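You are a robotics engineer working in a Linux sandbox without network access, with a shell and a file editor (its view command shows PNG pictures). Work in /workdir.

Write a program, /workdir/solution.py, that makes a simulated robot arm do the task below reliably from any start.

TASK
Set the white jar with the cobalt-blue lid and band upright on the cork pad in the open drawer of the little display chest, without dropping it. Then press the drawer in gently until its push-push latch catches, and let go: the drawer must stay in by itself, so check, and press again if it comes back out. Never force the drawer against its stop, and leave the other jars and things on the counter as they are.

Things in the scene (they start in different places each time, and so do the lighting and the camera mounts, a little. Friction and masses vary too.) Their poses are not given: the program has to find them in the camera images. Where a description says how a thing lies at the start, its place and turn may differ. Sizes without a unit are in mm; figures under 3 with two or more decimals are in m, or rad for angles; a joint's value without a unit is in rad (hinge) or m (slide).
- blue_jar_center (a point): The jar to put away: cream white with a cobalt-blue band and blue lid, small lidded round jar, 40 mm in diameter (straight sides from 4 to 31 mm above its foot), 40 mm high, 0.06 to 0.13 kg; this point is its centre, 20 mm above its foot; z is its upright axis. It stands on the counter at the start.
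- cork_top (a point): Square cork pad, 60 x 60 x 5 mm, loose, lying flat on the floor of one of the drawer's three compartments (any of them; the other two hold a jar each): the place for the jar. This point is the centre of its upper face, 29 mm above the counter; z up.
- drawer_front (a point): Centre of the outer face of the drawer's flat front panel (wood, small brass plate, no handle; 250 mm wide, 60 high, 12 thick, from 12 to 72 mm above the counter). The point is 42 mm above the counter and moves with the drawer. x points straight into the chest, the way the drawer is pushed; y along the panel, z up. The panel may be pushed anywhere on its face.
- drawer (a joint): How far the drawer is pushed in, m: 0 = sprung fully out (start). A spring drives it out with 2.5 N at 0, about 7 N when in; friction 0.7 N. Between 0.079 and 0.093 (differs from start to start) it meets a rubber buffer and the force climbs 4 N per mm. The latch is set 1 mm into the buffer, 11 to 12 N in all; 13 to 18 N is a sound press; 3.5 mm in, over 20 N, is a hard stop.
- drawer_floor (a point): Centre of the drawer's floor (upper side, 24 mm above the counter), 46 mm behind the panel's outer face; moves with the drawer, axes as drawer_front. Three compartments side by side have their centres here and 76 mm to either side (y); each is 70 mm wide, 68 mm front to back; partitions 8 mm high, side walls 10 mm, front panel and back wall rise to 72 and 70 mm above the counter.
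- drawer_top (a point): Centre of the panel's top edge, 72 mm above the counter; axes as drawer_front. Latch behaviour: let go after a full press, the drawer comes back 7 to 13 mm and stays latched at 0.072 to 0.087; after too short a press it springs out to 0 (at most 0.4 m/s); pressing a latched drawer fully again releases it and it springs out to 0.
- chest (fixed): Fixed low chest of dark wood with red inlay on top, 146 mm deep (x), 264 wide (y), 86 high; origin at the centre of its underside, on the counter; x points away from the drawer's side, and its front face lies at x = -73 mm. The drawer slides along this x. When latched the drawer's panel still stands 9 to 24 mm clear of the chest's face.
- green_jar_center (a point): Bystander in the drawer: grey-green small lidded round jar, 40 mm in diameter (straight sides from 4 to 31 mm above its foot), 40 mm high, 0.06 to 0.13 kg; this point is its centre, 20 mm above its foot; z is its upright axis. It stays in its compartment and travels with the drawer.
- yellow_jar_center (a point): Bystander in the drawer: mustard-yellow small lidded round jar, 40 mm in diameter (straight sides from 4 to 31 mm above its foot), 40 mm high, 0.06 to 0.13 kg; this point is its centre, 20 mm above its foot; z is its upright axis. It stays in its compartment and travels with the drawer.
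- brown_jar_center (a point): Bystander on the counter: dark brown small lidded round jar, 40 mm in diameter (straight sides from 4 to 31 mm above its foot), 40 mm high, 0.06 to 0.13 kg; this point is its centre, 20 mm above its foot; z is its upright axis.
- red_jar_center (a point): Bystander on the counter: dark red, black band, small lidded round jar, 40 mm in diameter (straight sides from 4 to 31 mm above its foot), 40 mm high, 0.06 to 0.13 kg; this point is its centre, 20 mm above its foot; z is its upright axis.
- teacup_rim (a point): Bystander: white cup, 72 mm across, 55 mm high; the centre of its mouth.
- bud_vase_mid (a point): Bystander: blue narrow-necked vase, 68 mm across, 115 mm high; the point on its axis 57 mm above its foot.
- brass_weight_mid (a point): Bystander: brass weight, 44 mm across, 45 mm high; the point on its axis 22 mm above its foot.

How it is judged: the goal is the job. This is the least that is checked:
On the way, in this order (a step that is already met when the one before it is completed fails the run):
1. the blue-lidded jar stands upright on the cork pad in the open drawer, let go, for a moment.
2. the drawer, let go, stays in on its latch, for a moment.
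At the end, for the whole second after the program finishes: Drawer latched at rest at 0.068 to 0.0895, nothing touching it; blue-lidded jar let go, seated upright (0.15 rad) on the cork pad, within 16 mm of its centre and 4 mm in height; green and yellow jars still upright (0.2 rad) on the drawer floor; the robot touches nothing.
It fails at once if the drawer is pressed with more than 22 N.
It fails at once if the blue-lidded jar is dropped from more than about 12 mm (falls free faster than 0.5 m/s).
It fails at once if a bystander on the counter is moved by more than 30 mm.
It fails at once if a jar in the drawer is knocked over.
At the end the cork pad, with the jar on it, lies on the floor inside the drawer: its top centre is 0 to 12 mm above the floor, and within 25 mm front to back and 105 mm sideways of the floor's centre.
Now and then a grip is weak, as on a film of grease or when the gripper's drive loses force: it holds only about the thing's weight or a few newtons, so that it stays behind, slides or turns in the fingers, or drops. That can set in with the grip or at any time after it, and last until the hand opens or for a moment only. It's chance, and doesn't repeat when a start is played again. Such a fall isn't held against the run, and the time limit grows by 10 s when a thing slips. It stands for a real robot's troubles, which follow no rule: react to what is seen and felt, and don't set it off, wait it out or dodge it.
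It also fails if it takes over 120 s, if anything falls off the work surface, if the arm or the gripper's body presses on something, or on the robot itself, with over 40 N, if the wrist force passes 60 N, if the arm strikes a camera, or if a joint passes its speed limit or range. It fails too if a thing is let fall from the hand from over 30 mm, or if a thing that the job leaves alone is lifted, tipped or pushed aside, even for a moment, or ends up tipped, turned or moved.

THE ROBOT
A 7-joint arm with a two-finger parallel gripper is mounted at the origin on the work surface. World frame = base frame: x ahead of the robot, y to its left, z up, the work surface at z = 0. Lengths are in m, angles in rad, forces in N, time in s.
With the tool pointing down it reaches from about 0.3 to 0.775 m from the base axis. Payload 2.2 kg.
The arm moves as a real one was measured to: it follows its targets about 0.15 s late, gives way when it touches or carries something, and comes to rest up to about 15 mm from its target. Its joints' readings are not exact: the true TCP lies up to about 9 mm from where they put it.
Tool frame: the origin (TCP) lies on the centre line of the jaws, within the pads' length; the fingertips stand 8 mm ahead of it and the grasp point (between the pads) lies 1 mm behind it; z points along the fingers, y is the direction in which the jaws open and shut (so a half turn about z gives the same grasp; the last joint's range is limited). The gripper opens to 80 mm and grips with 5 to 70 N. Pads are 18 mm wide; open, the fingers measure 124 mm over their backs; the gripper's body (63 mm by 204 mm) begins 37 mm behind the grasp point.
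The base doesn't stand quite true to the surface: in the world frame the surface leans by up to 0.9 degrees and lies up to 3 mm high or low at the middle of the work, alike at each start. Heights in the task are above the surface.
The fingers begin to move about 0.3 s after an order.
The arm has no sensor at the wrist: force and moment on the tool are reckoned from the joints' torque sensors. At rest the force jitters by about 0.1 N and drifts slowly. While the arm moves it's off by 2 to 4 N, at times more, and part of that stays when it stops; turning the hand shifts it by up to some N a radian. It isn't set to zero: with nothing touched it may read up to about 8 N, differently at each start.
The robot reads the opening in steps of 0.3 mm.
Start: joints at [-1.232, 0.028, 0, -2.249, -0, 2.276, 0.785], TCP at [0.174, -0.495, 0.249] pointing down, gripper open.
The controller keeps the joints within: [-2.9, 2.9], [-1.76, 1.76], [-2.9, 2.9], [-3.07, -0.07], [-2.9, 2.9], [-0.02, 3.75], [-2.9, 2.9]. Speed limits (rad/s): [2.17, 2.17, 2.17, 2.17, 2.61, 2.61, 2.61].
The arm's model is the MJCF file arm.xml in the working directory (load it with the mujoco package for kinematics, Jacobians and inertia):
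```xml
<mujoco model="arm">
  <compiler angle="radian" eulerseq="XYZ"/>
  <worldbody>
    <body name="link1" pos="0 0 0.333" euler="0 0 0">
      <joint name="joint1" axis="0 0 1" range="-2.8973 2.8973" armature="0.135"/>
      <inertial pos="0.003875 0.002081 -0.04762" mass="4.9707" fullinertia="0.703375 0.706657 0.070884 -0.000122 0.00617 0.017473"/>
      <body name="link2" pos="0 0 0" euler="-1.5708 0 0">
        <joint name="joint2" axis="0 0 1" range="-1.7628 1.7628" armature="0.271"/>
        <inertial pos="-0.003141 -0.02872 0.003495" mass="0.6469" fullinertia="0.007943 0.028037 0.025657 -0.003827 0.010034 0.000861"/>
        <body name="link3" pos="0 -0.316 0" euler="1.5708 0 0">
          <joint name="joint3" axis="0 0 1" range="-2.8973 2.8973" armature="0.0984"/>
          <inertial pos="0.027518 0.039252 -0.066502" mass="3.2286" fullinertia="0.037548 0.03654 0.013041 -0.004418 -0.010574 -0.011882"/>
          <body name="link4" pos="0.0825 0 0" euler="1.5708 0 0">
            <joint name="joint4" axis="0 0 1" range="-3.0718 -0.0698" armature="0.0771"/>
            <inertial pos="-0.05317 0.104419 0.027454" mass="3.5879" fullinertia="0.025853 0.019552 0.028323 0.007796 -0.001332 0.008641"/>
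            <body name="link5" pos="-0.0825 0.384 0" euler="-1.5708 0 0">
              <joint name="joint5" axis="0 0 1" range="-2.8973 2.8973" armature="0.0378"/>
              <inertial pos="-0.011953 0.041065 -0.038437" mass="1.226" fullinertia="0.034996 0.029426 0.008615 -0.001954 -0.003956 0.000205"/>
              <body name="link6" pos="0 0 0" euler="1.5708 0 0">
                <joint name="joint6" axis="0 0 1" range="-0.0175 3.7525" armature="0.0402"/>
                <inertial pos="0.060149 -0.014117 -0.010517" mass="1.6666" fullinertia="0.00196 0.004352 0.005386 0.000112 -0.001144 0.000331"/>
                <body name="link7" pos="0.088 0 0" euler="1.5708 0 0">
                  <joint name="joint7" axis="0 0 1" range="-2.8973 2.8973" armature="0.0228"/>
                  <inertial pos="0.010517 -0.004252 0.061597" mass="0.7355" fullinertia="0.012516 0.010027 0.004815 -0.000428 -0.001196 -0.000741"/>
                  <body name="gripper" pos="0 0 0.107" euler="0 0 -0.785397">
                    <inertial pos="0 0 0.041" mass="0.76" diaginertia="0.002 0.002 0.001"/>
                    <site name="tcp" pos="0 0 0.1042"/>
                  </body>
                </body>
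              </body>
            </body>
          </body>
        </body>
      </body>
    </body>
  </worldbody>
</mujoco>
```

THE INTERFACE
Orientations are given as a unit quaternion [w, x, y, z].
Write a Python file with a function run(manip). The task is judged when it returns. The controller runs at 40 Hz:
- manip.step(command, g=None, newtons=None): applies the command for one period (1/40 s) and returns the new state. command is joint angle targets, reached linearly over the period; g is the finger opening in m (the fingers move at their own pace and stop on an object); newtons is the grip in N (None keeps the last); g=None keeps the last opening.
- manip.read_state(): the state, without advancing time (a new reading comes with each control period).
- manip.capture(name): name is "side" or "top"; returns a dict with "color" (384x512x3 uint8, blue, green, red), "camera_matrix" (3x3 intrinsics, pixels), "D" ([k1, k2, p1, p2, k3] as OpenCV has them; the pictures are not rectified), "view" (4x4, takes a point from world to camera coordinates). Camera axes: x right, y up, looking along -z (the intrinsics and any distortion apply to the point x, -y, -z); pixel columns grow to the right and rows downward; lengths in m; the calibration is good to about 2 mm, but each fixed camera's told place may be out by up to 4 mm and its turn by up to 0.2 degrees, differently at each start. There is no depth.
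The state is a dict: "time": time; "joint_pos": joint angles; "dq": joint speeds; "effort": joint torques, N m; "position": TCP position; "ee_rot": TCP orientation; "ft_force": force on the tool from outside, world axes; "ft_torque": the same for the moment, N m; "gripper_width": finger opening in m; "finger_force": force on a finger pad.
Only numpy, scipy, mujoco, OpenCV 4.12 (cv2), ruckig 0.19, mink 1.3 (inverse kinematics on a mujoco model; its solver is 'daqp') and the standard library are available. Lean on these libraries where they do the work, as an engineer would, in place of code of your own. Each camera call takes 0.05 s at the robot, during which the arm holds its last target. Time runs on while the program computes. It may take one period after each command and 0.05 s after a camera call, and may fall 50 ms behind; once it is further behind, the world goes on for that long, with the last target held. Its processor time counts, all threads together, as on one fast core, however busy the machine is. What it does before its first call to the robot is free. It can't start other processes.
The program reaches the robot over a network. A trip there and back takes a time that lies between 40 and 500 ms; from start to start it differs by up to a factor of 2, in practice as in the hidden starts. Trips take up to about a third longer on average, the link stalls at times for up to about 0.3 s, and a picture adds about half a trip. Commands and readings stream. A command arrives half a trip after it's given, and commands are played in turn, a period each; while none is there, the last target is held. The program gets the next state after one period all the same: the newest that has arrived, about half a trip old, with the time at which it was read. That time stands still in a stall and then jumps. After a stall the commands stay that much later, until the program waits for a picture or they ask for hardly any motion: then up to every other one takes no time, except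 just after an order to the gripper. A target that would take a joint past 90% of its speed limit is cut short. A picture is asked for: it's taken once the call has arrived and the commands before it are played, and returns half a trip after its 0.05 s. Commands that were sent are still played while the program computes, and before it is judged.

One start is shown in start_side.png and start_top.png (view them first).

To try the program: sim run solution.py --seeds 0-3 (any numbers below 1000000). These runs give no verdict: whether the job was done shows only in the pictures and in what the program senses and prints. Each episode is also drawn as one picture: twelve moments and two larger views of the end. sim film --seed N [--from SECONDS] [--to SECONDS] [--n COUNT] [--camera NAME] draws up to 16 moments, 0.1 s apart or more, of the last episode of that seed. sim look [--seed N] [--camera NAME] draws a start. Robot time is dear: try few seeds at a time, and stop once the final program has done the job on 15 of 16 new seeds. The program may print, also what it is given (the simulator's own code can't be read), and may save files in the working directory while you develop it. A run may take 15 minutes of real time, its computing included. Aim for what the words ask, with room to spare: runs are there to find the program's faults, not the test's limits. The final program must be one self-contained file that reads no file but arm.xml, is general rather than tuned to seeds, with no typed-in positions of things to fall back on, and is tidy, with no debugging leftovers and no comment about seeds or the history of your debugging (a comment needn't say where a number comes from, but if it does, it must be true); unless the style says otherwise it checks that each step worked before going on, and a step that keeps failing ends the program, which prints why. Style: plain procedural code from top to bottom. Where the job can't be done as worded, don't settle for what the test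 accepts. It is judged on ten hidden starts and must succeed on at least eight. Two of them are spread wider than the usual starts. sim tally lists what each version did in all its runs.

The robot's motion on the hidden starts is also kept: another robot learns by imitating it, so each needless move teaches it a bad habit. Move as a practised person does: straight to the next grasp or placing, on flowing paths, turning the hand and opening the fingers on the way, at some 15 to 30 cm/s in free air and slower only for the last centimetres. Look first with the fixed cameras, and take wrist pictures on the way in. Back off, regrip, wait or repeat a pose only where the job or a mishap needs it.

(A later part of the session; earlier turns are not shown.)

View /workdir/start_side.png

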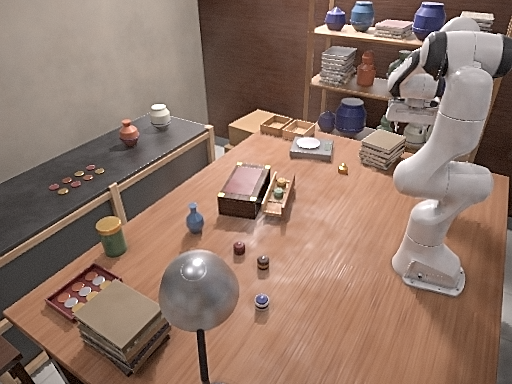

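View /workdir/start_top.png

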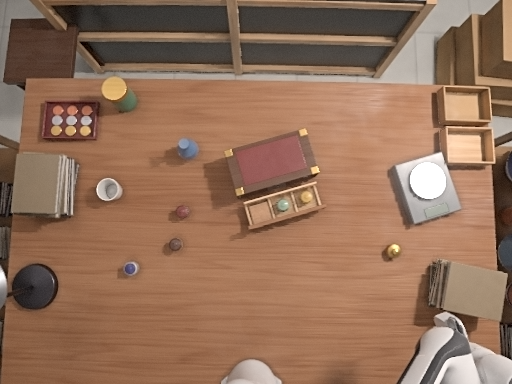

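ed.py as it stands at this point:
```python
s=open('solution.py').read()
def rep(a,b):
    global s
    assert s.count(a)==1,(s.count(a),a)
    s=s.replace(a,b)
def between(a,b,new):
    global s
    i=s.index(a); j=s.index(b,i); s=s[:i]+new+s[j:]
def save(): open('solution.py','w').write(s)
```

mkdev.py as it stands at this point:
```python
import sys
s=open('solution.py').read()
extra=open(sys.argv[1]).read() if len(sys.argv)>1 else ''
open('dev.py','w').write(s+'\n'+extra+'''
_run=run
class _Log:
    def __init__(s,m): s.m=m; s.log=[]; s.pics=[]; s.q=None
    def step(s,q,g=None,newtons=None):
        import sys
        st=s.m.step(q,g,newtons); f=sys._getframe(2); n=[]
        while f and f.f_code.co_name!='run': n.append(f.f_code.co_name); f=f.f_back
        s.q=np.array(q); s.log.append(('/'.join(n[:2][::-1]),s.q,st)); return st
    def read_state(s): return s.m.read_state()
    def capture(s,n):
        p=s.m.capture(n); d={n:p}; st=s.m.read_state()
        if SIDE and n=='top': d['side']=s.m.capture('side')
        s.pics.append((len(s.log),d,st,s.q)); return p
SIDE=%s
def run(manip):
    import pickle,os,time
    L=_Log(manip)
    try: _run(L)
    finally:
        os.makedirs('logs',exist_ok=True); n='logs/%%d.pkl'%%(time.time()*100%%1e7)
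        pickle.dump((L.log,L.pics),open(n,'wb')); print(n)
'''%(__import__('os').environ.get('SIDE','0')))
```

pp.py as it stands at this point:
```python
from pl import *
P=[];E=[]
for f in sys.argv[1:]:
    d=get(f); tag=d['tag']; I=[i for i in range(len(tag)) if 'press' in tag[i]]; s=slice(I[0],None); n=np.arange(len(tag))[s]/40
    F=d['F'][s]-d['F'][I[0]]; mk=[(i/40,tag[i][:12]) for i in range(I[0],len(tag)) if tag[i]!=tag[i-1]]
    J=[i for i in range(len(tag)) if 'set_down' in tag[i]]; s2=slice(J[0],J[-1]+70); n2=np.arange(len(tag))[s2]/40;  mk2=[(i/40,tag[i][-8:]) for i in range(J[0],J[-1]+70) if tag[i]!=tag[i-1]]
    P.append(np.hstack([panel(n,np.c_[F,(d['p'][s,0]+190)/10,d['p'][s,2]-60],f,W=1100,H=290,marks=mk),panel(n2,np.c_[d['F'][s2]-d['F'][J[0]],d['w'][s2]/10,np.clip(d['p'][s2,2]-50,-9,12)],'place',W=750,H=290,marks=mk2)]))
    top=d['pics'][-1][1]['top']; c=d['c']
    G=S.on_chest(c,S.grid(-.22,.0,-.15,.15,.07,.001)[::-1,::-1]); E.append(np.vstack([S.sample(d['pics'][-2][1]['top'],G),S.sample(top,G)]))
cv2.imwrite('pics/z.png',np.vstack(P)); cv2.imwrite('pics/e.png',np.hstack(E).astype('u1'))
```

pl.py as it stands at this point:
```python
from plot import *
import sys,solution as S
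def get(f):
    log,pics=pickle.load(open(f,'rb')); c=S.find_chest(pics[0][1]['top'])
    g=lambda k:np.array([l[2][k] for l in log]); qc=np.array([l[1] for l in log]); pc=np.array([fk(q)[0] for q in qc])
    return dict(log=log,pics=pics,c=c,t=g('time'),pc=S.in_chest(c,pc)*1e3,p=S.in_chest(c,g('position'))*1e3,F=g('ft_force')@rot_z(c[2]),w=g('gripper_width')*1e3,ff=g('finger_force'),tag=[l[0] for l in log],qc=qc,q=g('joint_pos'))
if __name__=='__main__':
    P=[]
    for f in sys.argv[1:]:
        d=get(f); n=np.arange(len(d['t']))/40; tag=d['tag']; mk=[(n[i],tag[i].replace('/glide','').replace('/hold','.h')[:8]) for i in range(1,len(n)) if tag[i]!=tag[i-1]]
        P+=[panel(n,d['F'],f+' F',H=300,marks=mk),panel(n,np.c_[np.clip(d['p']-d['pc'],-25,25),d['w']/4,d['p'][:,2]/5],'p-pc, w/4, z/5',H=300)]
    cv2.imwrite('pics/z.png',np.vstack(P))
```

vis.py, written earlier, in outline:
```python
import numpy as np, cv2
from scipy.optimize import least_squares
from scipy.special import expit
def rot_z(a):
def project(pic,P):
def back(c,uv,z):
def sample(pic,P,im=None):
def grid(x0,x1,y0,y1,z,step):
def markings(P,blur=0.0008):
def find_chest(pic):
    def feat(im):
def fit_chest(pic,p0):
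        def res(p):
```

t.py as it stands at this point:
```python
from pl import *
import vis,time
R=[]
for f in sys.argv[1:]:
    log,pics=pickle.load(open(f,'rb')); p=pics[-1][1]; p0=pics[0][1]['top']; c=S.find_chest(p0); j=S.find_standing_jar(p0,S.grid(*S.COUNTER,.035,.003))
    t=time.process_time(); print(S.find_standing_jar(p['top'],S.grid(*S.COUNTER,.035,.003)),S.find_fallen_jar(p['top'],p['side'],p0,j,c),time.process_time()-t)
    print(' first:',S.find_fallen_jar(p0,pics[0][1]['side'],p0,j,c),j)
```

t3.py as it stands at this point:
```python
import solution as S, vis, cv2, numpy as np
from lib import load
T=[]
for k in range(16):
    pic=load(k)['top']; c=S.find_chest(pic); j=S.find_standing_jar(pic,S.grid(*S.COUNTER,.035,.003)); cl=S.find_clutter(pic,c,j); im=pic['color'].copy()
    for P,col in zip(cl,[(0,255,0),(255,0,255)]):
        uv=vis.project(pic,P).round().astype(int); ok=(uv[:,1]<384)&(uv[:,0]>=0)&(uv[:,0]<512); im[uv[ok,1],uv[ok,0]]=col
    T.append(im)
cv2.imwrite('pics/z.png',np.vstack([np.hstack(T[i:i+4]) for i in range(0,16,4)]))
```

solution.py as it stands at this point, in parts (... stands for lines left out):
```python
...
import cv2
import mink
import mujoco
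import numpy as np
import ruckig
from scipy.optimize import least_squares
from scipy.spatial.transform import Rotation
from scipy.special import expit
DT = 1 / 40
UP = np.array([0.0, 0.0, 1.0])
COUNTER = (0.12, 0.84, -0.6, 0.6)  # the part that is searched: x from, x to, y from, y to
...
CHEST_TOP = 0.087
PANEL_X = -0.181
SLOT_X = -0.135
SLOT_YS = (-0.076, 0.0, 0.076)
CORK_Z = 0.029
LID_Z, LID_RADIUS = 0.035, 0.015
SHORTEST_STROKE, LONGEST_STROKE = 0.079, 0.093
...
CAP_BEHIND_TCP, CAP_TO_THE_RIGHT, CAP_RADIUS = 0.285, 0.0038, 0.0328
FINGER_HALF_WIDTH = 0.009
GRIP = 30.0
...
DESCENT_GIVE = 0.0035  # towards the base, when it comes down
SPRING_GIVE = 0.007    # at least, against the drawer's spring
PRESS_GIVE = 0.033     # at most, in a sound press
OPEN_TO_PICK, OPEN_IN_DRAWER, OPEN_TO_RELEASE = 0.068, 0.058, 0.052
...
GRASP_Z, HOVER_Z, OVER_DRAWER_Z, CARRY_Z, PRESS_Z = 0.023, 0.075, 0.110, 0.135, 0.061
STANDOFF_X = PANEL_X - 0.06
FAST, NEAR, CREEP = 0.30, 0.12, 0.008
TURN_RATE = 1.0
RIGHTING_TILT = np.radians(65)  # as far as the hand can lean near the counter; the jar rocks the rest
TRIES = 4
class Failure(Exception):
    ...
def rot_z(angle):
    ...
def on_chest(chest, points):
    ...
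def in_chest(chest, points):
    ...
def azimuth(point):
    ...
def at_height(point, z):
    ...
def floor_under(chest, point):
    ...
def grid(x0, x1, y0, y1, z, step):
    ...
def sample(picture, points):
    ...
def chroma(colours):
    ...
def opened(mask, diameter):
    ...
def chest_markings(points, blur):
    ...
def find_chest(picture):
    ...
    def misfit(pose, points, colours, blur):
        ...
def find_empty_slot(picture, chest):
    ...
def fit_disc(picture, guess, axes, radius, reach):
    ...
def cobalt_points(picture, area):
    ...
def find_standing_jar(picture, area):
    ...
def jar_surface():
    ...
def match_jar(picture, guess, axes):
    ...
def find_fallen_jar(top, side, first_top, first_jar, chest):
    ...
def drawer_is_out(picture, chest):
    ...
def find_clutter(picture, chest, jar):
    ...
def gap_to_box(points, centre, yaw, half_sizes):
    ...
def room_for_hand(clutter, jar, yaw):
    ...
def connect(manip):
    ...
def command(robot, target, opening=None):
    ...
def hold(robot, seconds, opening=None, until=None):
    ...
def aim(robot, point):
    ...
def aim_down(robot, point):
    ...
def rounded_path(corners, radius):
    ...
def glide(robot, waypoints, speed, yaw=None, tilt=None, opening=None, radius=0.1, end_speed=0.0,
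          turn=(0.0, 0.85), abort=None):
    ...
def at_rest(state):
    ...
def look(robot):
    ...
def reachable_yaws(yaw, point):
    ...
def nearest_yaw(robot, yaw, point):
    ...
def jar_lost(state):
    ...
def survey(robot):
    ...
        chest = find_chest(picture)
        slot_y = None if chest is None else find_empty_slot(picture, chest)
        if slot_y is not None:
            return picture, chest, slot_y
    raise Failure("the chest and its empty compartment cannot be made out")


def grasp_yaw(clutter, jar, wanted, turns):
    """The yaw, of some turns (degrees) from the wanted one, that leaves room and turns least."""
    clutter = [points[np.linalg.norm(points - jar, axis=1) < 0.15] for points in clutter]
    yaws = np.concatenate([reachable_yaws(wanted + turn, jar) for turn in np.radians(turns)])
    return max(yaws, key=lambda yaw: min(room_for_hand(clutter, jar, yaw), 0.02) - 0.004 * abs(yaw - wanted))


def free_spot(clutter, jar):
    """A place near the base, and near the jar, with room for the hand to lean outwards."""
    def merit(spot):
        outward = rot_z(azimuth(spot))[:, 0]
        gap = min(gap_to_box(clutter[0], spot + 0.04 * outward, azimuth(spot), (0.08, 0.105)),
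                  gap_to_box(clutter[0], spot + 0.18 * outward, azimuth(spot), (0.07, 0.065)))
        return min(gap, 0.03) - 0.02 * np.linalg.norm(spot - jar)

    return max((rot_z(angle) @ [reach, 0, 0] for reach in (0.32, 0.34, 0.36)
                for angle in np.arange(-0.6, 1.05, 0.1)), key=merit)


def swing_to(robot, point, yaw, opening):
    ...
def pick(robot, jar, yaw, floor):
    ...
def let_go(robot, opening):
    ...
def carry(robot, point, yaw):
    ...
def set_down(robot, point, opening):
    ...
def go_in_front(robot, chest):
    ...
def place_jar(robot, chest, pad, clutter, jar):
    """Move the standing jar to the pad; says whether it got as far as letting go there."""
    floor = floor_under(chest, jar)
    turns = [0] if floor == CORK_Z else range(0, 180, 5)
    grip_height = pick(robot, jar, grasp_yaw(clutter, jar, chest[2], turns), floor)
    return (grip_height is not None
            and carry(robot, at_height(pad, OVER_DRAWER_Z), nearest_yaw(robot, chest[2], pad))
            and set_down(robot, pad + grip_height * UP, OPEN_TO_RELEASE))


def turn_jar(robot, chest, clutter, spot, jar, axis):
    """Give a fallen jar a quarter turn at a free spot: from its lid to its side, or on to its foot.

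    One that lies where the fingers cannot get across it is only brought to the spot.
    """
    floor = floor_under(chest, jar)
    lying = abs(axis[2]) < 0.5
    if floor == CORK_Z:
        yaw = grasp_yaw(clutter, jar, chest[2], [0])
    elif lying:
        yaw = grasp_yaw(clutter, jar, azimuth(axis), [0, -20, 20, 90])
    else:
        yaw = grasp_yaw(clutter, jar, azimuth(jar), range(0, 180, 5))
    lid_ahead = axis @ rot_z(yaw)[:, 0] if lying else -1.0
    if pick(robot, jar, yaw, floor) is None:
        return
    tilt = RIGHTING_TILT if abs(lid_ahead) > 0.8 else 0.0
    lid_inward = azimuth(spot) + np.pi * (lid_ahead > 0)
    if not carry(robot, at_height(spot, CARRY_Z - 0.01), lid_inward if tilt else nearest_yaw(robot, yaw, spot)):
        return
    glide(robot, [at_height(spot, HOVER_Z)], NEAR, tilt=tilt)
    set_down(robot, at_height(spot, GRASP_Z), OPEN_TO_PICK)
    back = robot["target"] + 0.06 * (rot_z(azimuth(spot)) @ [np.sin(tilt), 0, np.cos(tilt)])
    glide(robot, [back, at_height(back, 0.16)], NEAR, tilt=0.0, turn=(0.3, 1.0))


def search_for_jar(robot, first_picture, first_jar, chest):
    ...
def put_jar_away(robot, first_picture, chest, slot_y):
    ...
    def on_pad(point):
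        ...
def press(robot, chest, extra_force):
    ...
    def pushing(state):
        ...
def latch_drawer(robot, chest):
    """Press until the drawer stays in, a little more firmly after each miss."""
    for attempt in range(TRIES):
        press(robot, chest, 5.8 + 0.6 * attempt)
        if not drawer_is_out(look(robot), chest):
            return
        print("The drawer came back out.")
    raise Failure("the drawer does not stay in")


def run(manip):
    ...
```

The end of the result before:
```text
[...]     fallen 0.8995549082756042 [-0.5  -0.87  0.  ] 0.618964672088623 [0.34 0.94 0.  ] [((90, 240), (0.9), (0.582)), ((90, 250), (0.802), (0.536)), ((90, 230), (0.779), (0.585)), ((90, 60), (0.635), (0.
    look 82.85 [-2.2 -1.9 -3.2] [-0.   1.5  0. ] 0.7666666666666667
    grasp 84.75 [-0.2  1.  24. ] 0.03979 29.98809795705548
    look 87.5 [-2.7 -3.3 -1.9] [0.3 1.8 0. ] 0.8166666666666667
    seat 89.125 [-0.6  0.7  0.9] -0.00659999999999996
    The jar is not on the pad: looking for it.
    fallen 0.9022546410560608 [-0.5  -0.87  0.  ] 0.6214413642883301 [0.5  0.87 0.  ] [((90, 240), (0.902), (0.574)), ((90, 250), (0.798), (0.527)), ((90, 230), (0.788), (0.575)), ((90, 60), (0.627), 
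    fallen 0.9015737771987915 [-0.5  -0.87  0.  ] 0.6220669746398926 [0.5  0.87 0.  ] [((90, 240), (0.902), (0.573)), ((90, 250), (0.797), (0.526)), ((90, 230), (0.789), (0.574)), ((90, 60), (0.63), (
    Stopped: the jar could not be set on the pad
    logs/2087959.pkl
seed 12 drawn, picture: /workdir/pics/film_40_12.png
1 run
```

```bash
cd /workdir; python - <<'E'
from ed import *
between('def grasp_yaw','def free_spot','''def grasp_yaw(clutter, jar, wanted, turns, enough=0.02):
    """Of some turns (degrees) from a wanted yaw, the yaw with enough room that turns least."""
    clutter = [points[np.linalg.norm(points - jar, axis=1) < 0.15] for points in clutter]
    merits = {yaw: min(room_for_hand(clutter, jar, yaw), enough) - 0.003 * abs(turn) - 0.001 * abs(yaw - wanted)
              for turn in np.radians(turns) for yaw in reachable_yaws(wanted + turn, jar)}
    return max(merits, key=merits.get)


''')
s_=None
rep('[0] if floor == CORK_Z else range(0, 180, 5)','[0] if floor == CORK_Z else ANY_TURN')
rep('azimuth(jar), range(0, 180, 5))','azimuth(jar), ANY_TURN)')
rep('[0, -20, 20, 90])','[0, -20, 20, 90], enough=0.01)')
rep('TRIES = 4','ANY_TURN = range(-90, 90, 5)\nTRIES = 4')
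rep('5.8 + 0.6 * attempt','5.8 + 0.4 * attempt')
save()
E
mk(){ (cat stage.py; echo "TRIG=lambda r,n: n=='$2'; AT=$3; DUR=$4; WEAK=$5") > x.py; python mkdev.py x.py; mv dev.py dev_$1.py; }
mk c carry 25 10 0;  mk d carry 70 10 0
(sim run dev_c.py --seeds 12; sim run dev_d.py --seeds 16-17) | sed 's/np.float64//g' | cut -c1-160; python pp.py logs/2068315.pkl
```

```text
seed 12: ran (82.94 s, 1.78 s of it while the program computed)
  peaks (forces smoothed over 0.04 s; joint_speed as a share of its limit): {'wrist_N': 16.42, 'joint_speed': 0.63}
  printed:
    look 5.625 [-1.9 -2.  -3. ] [ 0.2 -3.2  0. ] 0.6833333333333333
    grasp 7.5083 [ 0.   0.1 24.1] 0.039444 29.88811160807927
    staged 7.5083
    look 10.9167 [-2.8  1.  -2.8] [-0.7  2.6  0. ] 0.9166666666666666
    The jar is not on the pad: looking for it.
    fallen 0.8988337516784668 [ 0.22 -0.22 -0.95] 0.2851460576057434 [ 0.22  0.22 -0.95] [((162, 315), (0.899), (0.269)), ((162, 0), (0.895), (0.284)), ((180, 0
    look 20.025 [-1.6 -1.3 -2.9] [ 0.3 -1.2  0. ] 0.7
    grasp 21.8333 [ 0.6  0.5 24.1] 0.045326 30.272090092737827
    look 26.0417 [-0.4  1.2 -7. ] [2. 4. 0.] 0.0
    seat 28.6083 [1.  0.9 1.2] -0.014399999999999915
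    The jar is not on the pad: looking for it.
    fallen 0.8966723680496216 [-0.5  -0.87  0.  ] 0.6579207181930542 [0.34 0.94 0.  ] [((90, 240), (0.897), (0.594)), ((90, 250), (0.847), (0.55)), ((90, 230), 
    fallen 0.8967139720916748 [-0.5  -0.87  0.  ] 0.6594011783599854 [0.34 0.94 0.  ] [((90, 240), (0.897), (0.594)), ((90, 250), (0.846), (0.551)), ((90, 230),
    look 42.6417 [-1.5 -1.4 -2.9] [-0.1  1.   0. ] 0.85
    grasp 44.5 [ 0.3  1.5 23.9] 0.039444 29.904660422104694
    look 48.1083 [-0.4  1.5 -7.2] [2. 0. 0.] 0.0
    seat 50.4333 [1.4 1.4 3.6] -0.012599999999999924
    The jar is not on the pad: looking for it.
    fallen 0.8256651759147644 [0. 0. 1.] 0.5439621806144714 [-0.34  0.94  0.  ] [((0, 0), (0.826), (0.509)), ((90, 130), (0.409), (0.477)), ((90, 140), (0.407),
    look 62.8167 [-2.  -1.8 -3.2] [0.2 1.3 0. ] 0.8333333333333334
    grasp 64.675 [-0.   1.1 24. ] 0.039444 30.217802269976914
    look 67.975 [-1.   0.8 -4.1] [-0.8  4.7  0. ] 0.95
    seat 70.325 [-1.5  0.3 -1.4] -0.011999999999999927
    look 73.5417 [-2.7  0.7 -1.6] [-0.9  3.7  0. ] 0.95
    placed [-4.6  1.1 35. ]
    press 5.9 0.1094 8.465153620210266 55
    look 81.4 [ 0.8 -2.3 -3.9] [0.1 3.7 0. ] 0.95
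    Done: the jar is on the pad and the drawer is latched.
    logs/2106333.pkl
seed 12 drawn, picture: /workdir/pics/film_41_12.png
1 run
seed 16: ran (106.28 s, 3.93 s of it while the program computed)
  peaks (forces smoothed over 0.04 s; joint_speed as a share of its limit): {'wrist_N': 16.34, 'joint_speed': 0.61}
  printed:
    look 5.4417 [-1.9 -1.4 -3.1] [-2.7 -3.8  0. ] 0.7666666666666667
    grasp 7.375 [ 0.5  0.4 23.9] 0.039444 29.990627369843423
    staged 7.375
    look 10.875 [-2.8  1.4 -1.5] [-2.8  0.3  0. ] 0.9833333333333333
    look 11.8 [-2.8  1.4 -1.5] [-2.   0.3  0. ] 0.8333333333333334
    The jar is not on the pad: looking for it.
    fallen 0.6470940709114075 [ 0.17 -0.98  0.  ] 0.5361682176589966 [ 0.31  0.   -0.95] [((90, 280), (0.647), (0.428)), ((90, 270), (0.643), (0.445)), ((90, 90
    fallen 0.6444723606109619 [ 0.17 -0.98  0.  ] 0.5361506342887878 [ 0.31  0.   -0.95] [((90, 280), (0.644), (0.428)), ((90, 270), (0.643), (0.444)), ((90, 90
    look 21.1583 [-2.5  0.  -2.6] [-2.5  0.6  0. ] 0.9166666666666666
    grasp 22.9667 [ 0.   0.8 54.3] 0.042558 30.20040161058205
    look 26.7083 [-3.1 -1.2 -2.2] [-3.2 -1.4  0. ] 0.9333333333333333
    seat 28.225 [2.  0.6 3.5] -0.005799999999999965
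    The jar is not on the pad: looking for it.
    fallen 0.8857741355895996 [ 0.17 -0.98  0.  ] 0.6266106367111206 [-0.17  0.98  0.  ] [((90, 280), (0.886), (0.501)), ((90, 270), (0.846), (0.471)), ((90, 29
    fallen 0.8868512511253357 [ 0.17 -0.98  0.  ] 0.631112277507782 [-0.17  0.98  0.  ] [((90, 280), (0.887), (0.503)), ((90, 270), (0.848), (0.471)), ((90, 290
    look 41.5917 [-3.2 -1.3 -2.8] [-4.1 -1.7  0. ] 0.8833333333333333
    grasp 43.525 [ 0.   0.5 23.4] 0.039444 30.178120456298423
    look 53.275 [-0.6  1.4 -7.1] [5.5 0.6 0. ] 0.23333333333333334
    seat 55.7167 [1.  1.1 3.1] -0.013599999999999918
    The jar is not on the pad: looking for it.
    fallen 0.6275495290756226 [-0.31  0.   -0.95] 0.5424759984016418 [-0.22  0.22 -0.95] [((162, 180), (0.628), (0.528)), ((162, 225), (0.617), (0.495)), ((162,
    look 69.825 [-2.4  0.3 -2.6] [-2.2  1.2  0. ] 0.9333333333333333
    grasp 71.6417 [ 2.8  3.  52.6] 0.039098 30.062564397230744
    look 76.4167 [ 0.1  0.9 -7. ] [ 0.3 -3.4  0. ] 0.16666666666666666
    seat 77.6917 [ 1.1  0.8 15.9] -0.003999999999999976
    The jar is not on the pad: looking for it.
    fallen 0.5747339725494385 [ 0.    0.31 -0.95] 0.4681558907032013 [0. 1. 0.] [((162, 90), (0.575), (0.292)), ((162, 135), (0.565), (0.299)), ((162, 45), (0.5
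    look 89.5917 [-2.3 -1.  -2. ] [-3.  -1.5  0. ] 0.9
    grasp 91.5583 [ 1.   0.9 23. ] 0.040482000000000004 29.2791498896554
    look 95.1667 [ 0.2  0.5 -7. ] [ 0.2 -3.6  0. ] 0.23333333333333334
    seat 96.625 [ 0.1  0.3 15.5] -0.005399999999999967
    The jar is not on the pad: looking for it.
    fallen 0.708425760269165 [ 0.  0. -1.] 0.5237471461296082 [-0.22  0.22 -0.95] [((180, 0), (0.708), (0.489)), ((162, 90), (0.694), (0.497)), ((162, 45), (0.6
    Stopped: the jar could not be set on the pad
    logs/2124615.pkl
seed 17: ran (68.92 s, 2.2 s of it while the program computed)
  peaks (forces smoothed over 0.04 s; joint_speed as a share of its limit): {'wrist_N': 15.79, 'joint_speed': 0.63}
  printed:
    look 5.5833 [ 0.5  0.3 -3.2] [-7.4  3.2  0. ] 0.6666666666666666
    grasp 7.5167 [-0.5  0.8 24.9] 0.039444 30.220005260780454
    staged 7.5167
    look 11.0833 [-1.9  1.3 -2.4] [-3.   7.5  0. ] 0.9166666666666666
    look 11.8583 [-1.9  1.3 -2.4] [-3.   7.5  0. ] 0.9333333333333333
    The jar is not on the pad: looking for it.
    fallen 0.8942633867263794 [-0.17 -0.98  0.  ] 0.837576150894165 [-0.34 -0.94  0.  ] [((90, 260), (0.894), (0.822)), ((90, 250), (0.836), (0.838)), ((90, 270
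    fallen 0.8993436694145203 [-0.17 -0.98  0.  ] 0.8378056883811951 [-0.34 -0.94  0.  ] [((90, 260), (0.899), (0.822)), ((90, 250), (0.837), (0.838)), ((90, 27
    look 20.5833 [-3.2 -0.5 -3.4] [-5.1  6.5  0. ] 0.9666666666666667
    grasp 22.4083 [-0.   1.7 24. ] 0.039098 30.020096451044083
    look 32.15 [-0.1 -0.6 -6.4] [2.8 0.6 0. ] 0.16666666666666666
    seat 34.6917 [ 0.5  2.  -0.4] -0.013599999999999918
    The jar is not on the pad: looking for it.
    fallen 0.686220645904541 [0. 0. 1.] 0.8684940338134766 [0. 0. 1.] [((0, 0), (0.686), (0.868)), ((90, 10), (0.389), (0.242)), ((90, 0), (0.389), (0.271)), ((
    look 48.7083 [-2.5 -0.3 -2.4] [-6.2  5.9  0. ] 0.8333333333333334
    grasp 50.5917 [ 0.6  2.4 23.9] 0.039444 30.213733864948153
    look 53.325 [-1.   0.8 -3.6] [-3.4  8.   0. ] 0.8833333333333333
    seat 55.7 [-0.4  0.1 -0.7] -0.011999999999999927
    look 58.9417 [-2.3  1.  -1.5] [-2.8  7.9  0. ] 0.9
    placed [-3.2  1.5 35. ]
    press 5.9 0.1086 8.833779265114751 51
    look 66.725 [ 1.7 -0.2 -4.2] [-2.   7.7  0. ] 0.95
    Done: the jar is on the pad and the drawer is latched.
    logs/2118087.pkl
seed 16 drawn, picture: /workdir/pics/film_43_16.png
seed 17 drawn, picture: /workdir/pics/film_43_17.png
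2 run
```

```bash
cd /workdir; cat > t.py <<'E'
from pl import *
import vis
log,pics=pickle.load(open(sys.argv[1],'rb')); p0=pics[0][1]['top']; c=S.find_chest(p0); j=S.find_standing_jar(p0,S.grid(*S.COUNTER,.035,.003))
T=[p0['color'][100:340,100:400]]
for k in range(1,len(pics)):
    if 'side' in pics[k-1][1] and 'top' in pics[k][1]:
        r=S.find_fallen_jar(pics[k][1]['top'],pics[k-1][1]['side'],p0,j,c); im=pics[k][1]['top']['color'].copy(); print(k,r,S.find_standing_jar(pics[k][1]['top'],S.grid(*S.COUNTER,.035,.003)))
        if r: cv2.circle(im,vis.project(p0,r[0]).round().astype(int).tolist(),12,(0,255,0))
        T.append(im[100:340,100:400])
T=[T[i] for i in (0,1,3,5,6,7)]
cv2.imwrite('pics/z.png',cv2.resize(np.vstack([np.hstack(T[:3]),np.hstack(T[3:])]),None,fx=2.2,fy=2.2,interpolation=2))
E
python t.py logs/2124615.pkl | sed 's/np.float64//g' | cut -c1-250
```

View /workdir/pics/z.png

```text
fallen 0.6470940709114075 [ 0.17 -0.98  0.  ] 0.5361682176589966 [ 0.31  0.   -0.95] [((90, 280), (0.647), (0.428)), ((90, 270), (0.643), (0.445)), ((90, 90), (0.62), (0.454)), ((90, 100), (0.603), (0.464)), ((90, 290), (0.509), (0.409)), ((90, 260),
5 (array([ 0.45993859, -0.1692124 ,  0.049     ]), array([ 1.73648178e-01, -9.84807753e-01,  1.66533454e-16])) None
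fallen 0.6444723606109619 [ 0.17 -0.98  0.  ] 0.5361506342887878 [ 0.31  0.   -0.95] [((90, 280), (0.644), (0.428)), ((90, 270), (0.643), (0.444)), ((90, 90), (0.621), (0.455)), ((90, 100), (0.602), (0.467)), ((90, 290), (0.505), (0.409)), ((90, 260)
7 (array([ 0.45993859, -0.1692124 ,  0.049     ]), array([ 1.73648178e-01, -9.84807753e-01,  1.66533454e-16])) None
fallen 0.8857741355895996 [ 0.17 -0.98  0.  ] 0.6266106367111206 [-0.17  0.98  0.  ] [((90, 280), (0.886), (0.501)), ((90, 270), (0.846), (0.471)), ((90, 290), (0.764), (0.465)), ((90, 260), (0.662), (0.446)), ((90, 100), (0.609), (0.627)), ((90, 90)
11 (array([0.2972851 , 0.11711298, 0.02      ]), array([ 1.73648178e-01, -9.84807753e-01,  1.66533454e-16])) None
fallen 0.8868512511253357 [ 0.17 -0.98  0.  ] 0.631112277507782 [-0.17  0.98  0.  ] [((90, 280), (0.887), (0.503)), ((90, 270), (0.848), (0.471)), ((90, 290), (0.764), (0.468)), ((90, 260), (0.663), (0.447)), ((90, 100), (0.608), (0.631)), ((90, 90),
13 (array([0.2972851 , 0.11711298, 0.02      ]), array([ 1.73648178e-01, -9.84807753e-01,  1.66533454e-16])) None
fallen 0.6275495290756226 [-0.31  0.   -0.95] 0.5424759984016418 [-0.22  0.22 -0.95] [((162, 180), (0.628), (0.528)), ((162, 225), (0.617), (0.495)), ((162, 0), (0.608), (0.463)), ((162, 315), (0.608), (0.435)), ((162, 135), (0.605), (0.542)), ((180,
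17 (array([ 0.45974479, -0.23339697,  0.049     ]), array([-3.09016994e-01,  3.78436673e-17, -9.51056516e-01])) [0.29508742 0.1284682  0.035     ]
fallen 0.5747339725494385 [ 0.    0.31 -0.95] 0.4681558907032013 [0. 1. 0.] [((162, 90), (0.575), (0.292)), ((162, 135), (0.565), (0.299)), ((162, 45), (0.563), (0.294)), ((180, 0), (0.561), (0.262)), ((162, 180), (0.534), (0.28)), ((162, 0), (0.531)
21 (array([0.28982741, 0.12072958, 0.02      ]), array([ 5.55111512e-17,  3.09016994e-01, -9.51056516e-01])) [0.32641807 0.14270857 0.035     ]
fallen 0.708425760269165 [ 0.  0. -1.] 0.5237471461296082 [-0.22  0.22 -0.95] [((180, 0), (0.708), (0.489)), ((162, 90), (0.694), (0.497)), ((162, 45), (0.688), (0.473)), ((162, 135), (0.686), (0.524)), ((162, 0), (0.675), (0.456)), ((162, 270), (0.6
25 (array([0.29942993, 0.12716112, 0.02      ]), array([ 1.2246468e-16,  0.0000000e+00, -1.0000000e+00])) [0.33843604 0.14934553 0.035     ]
```

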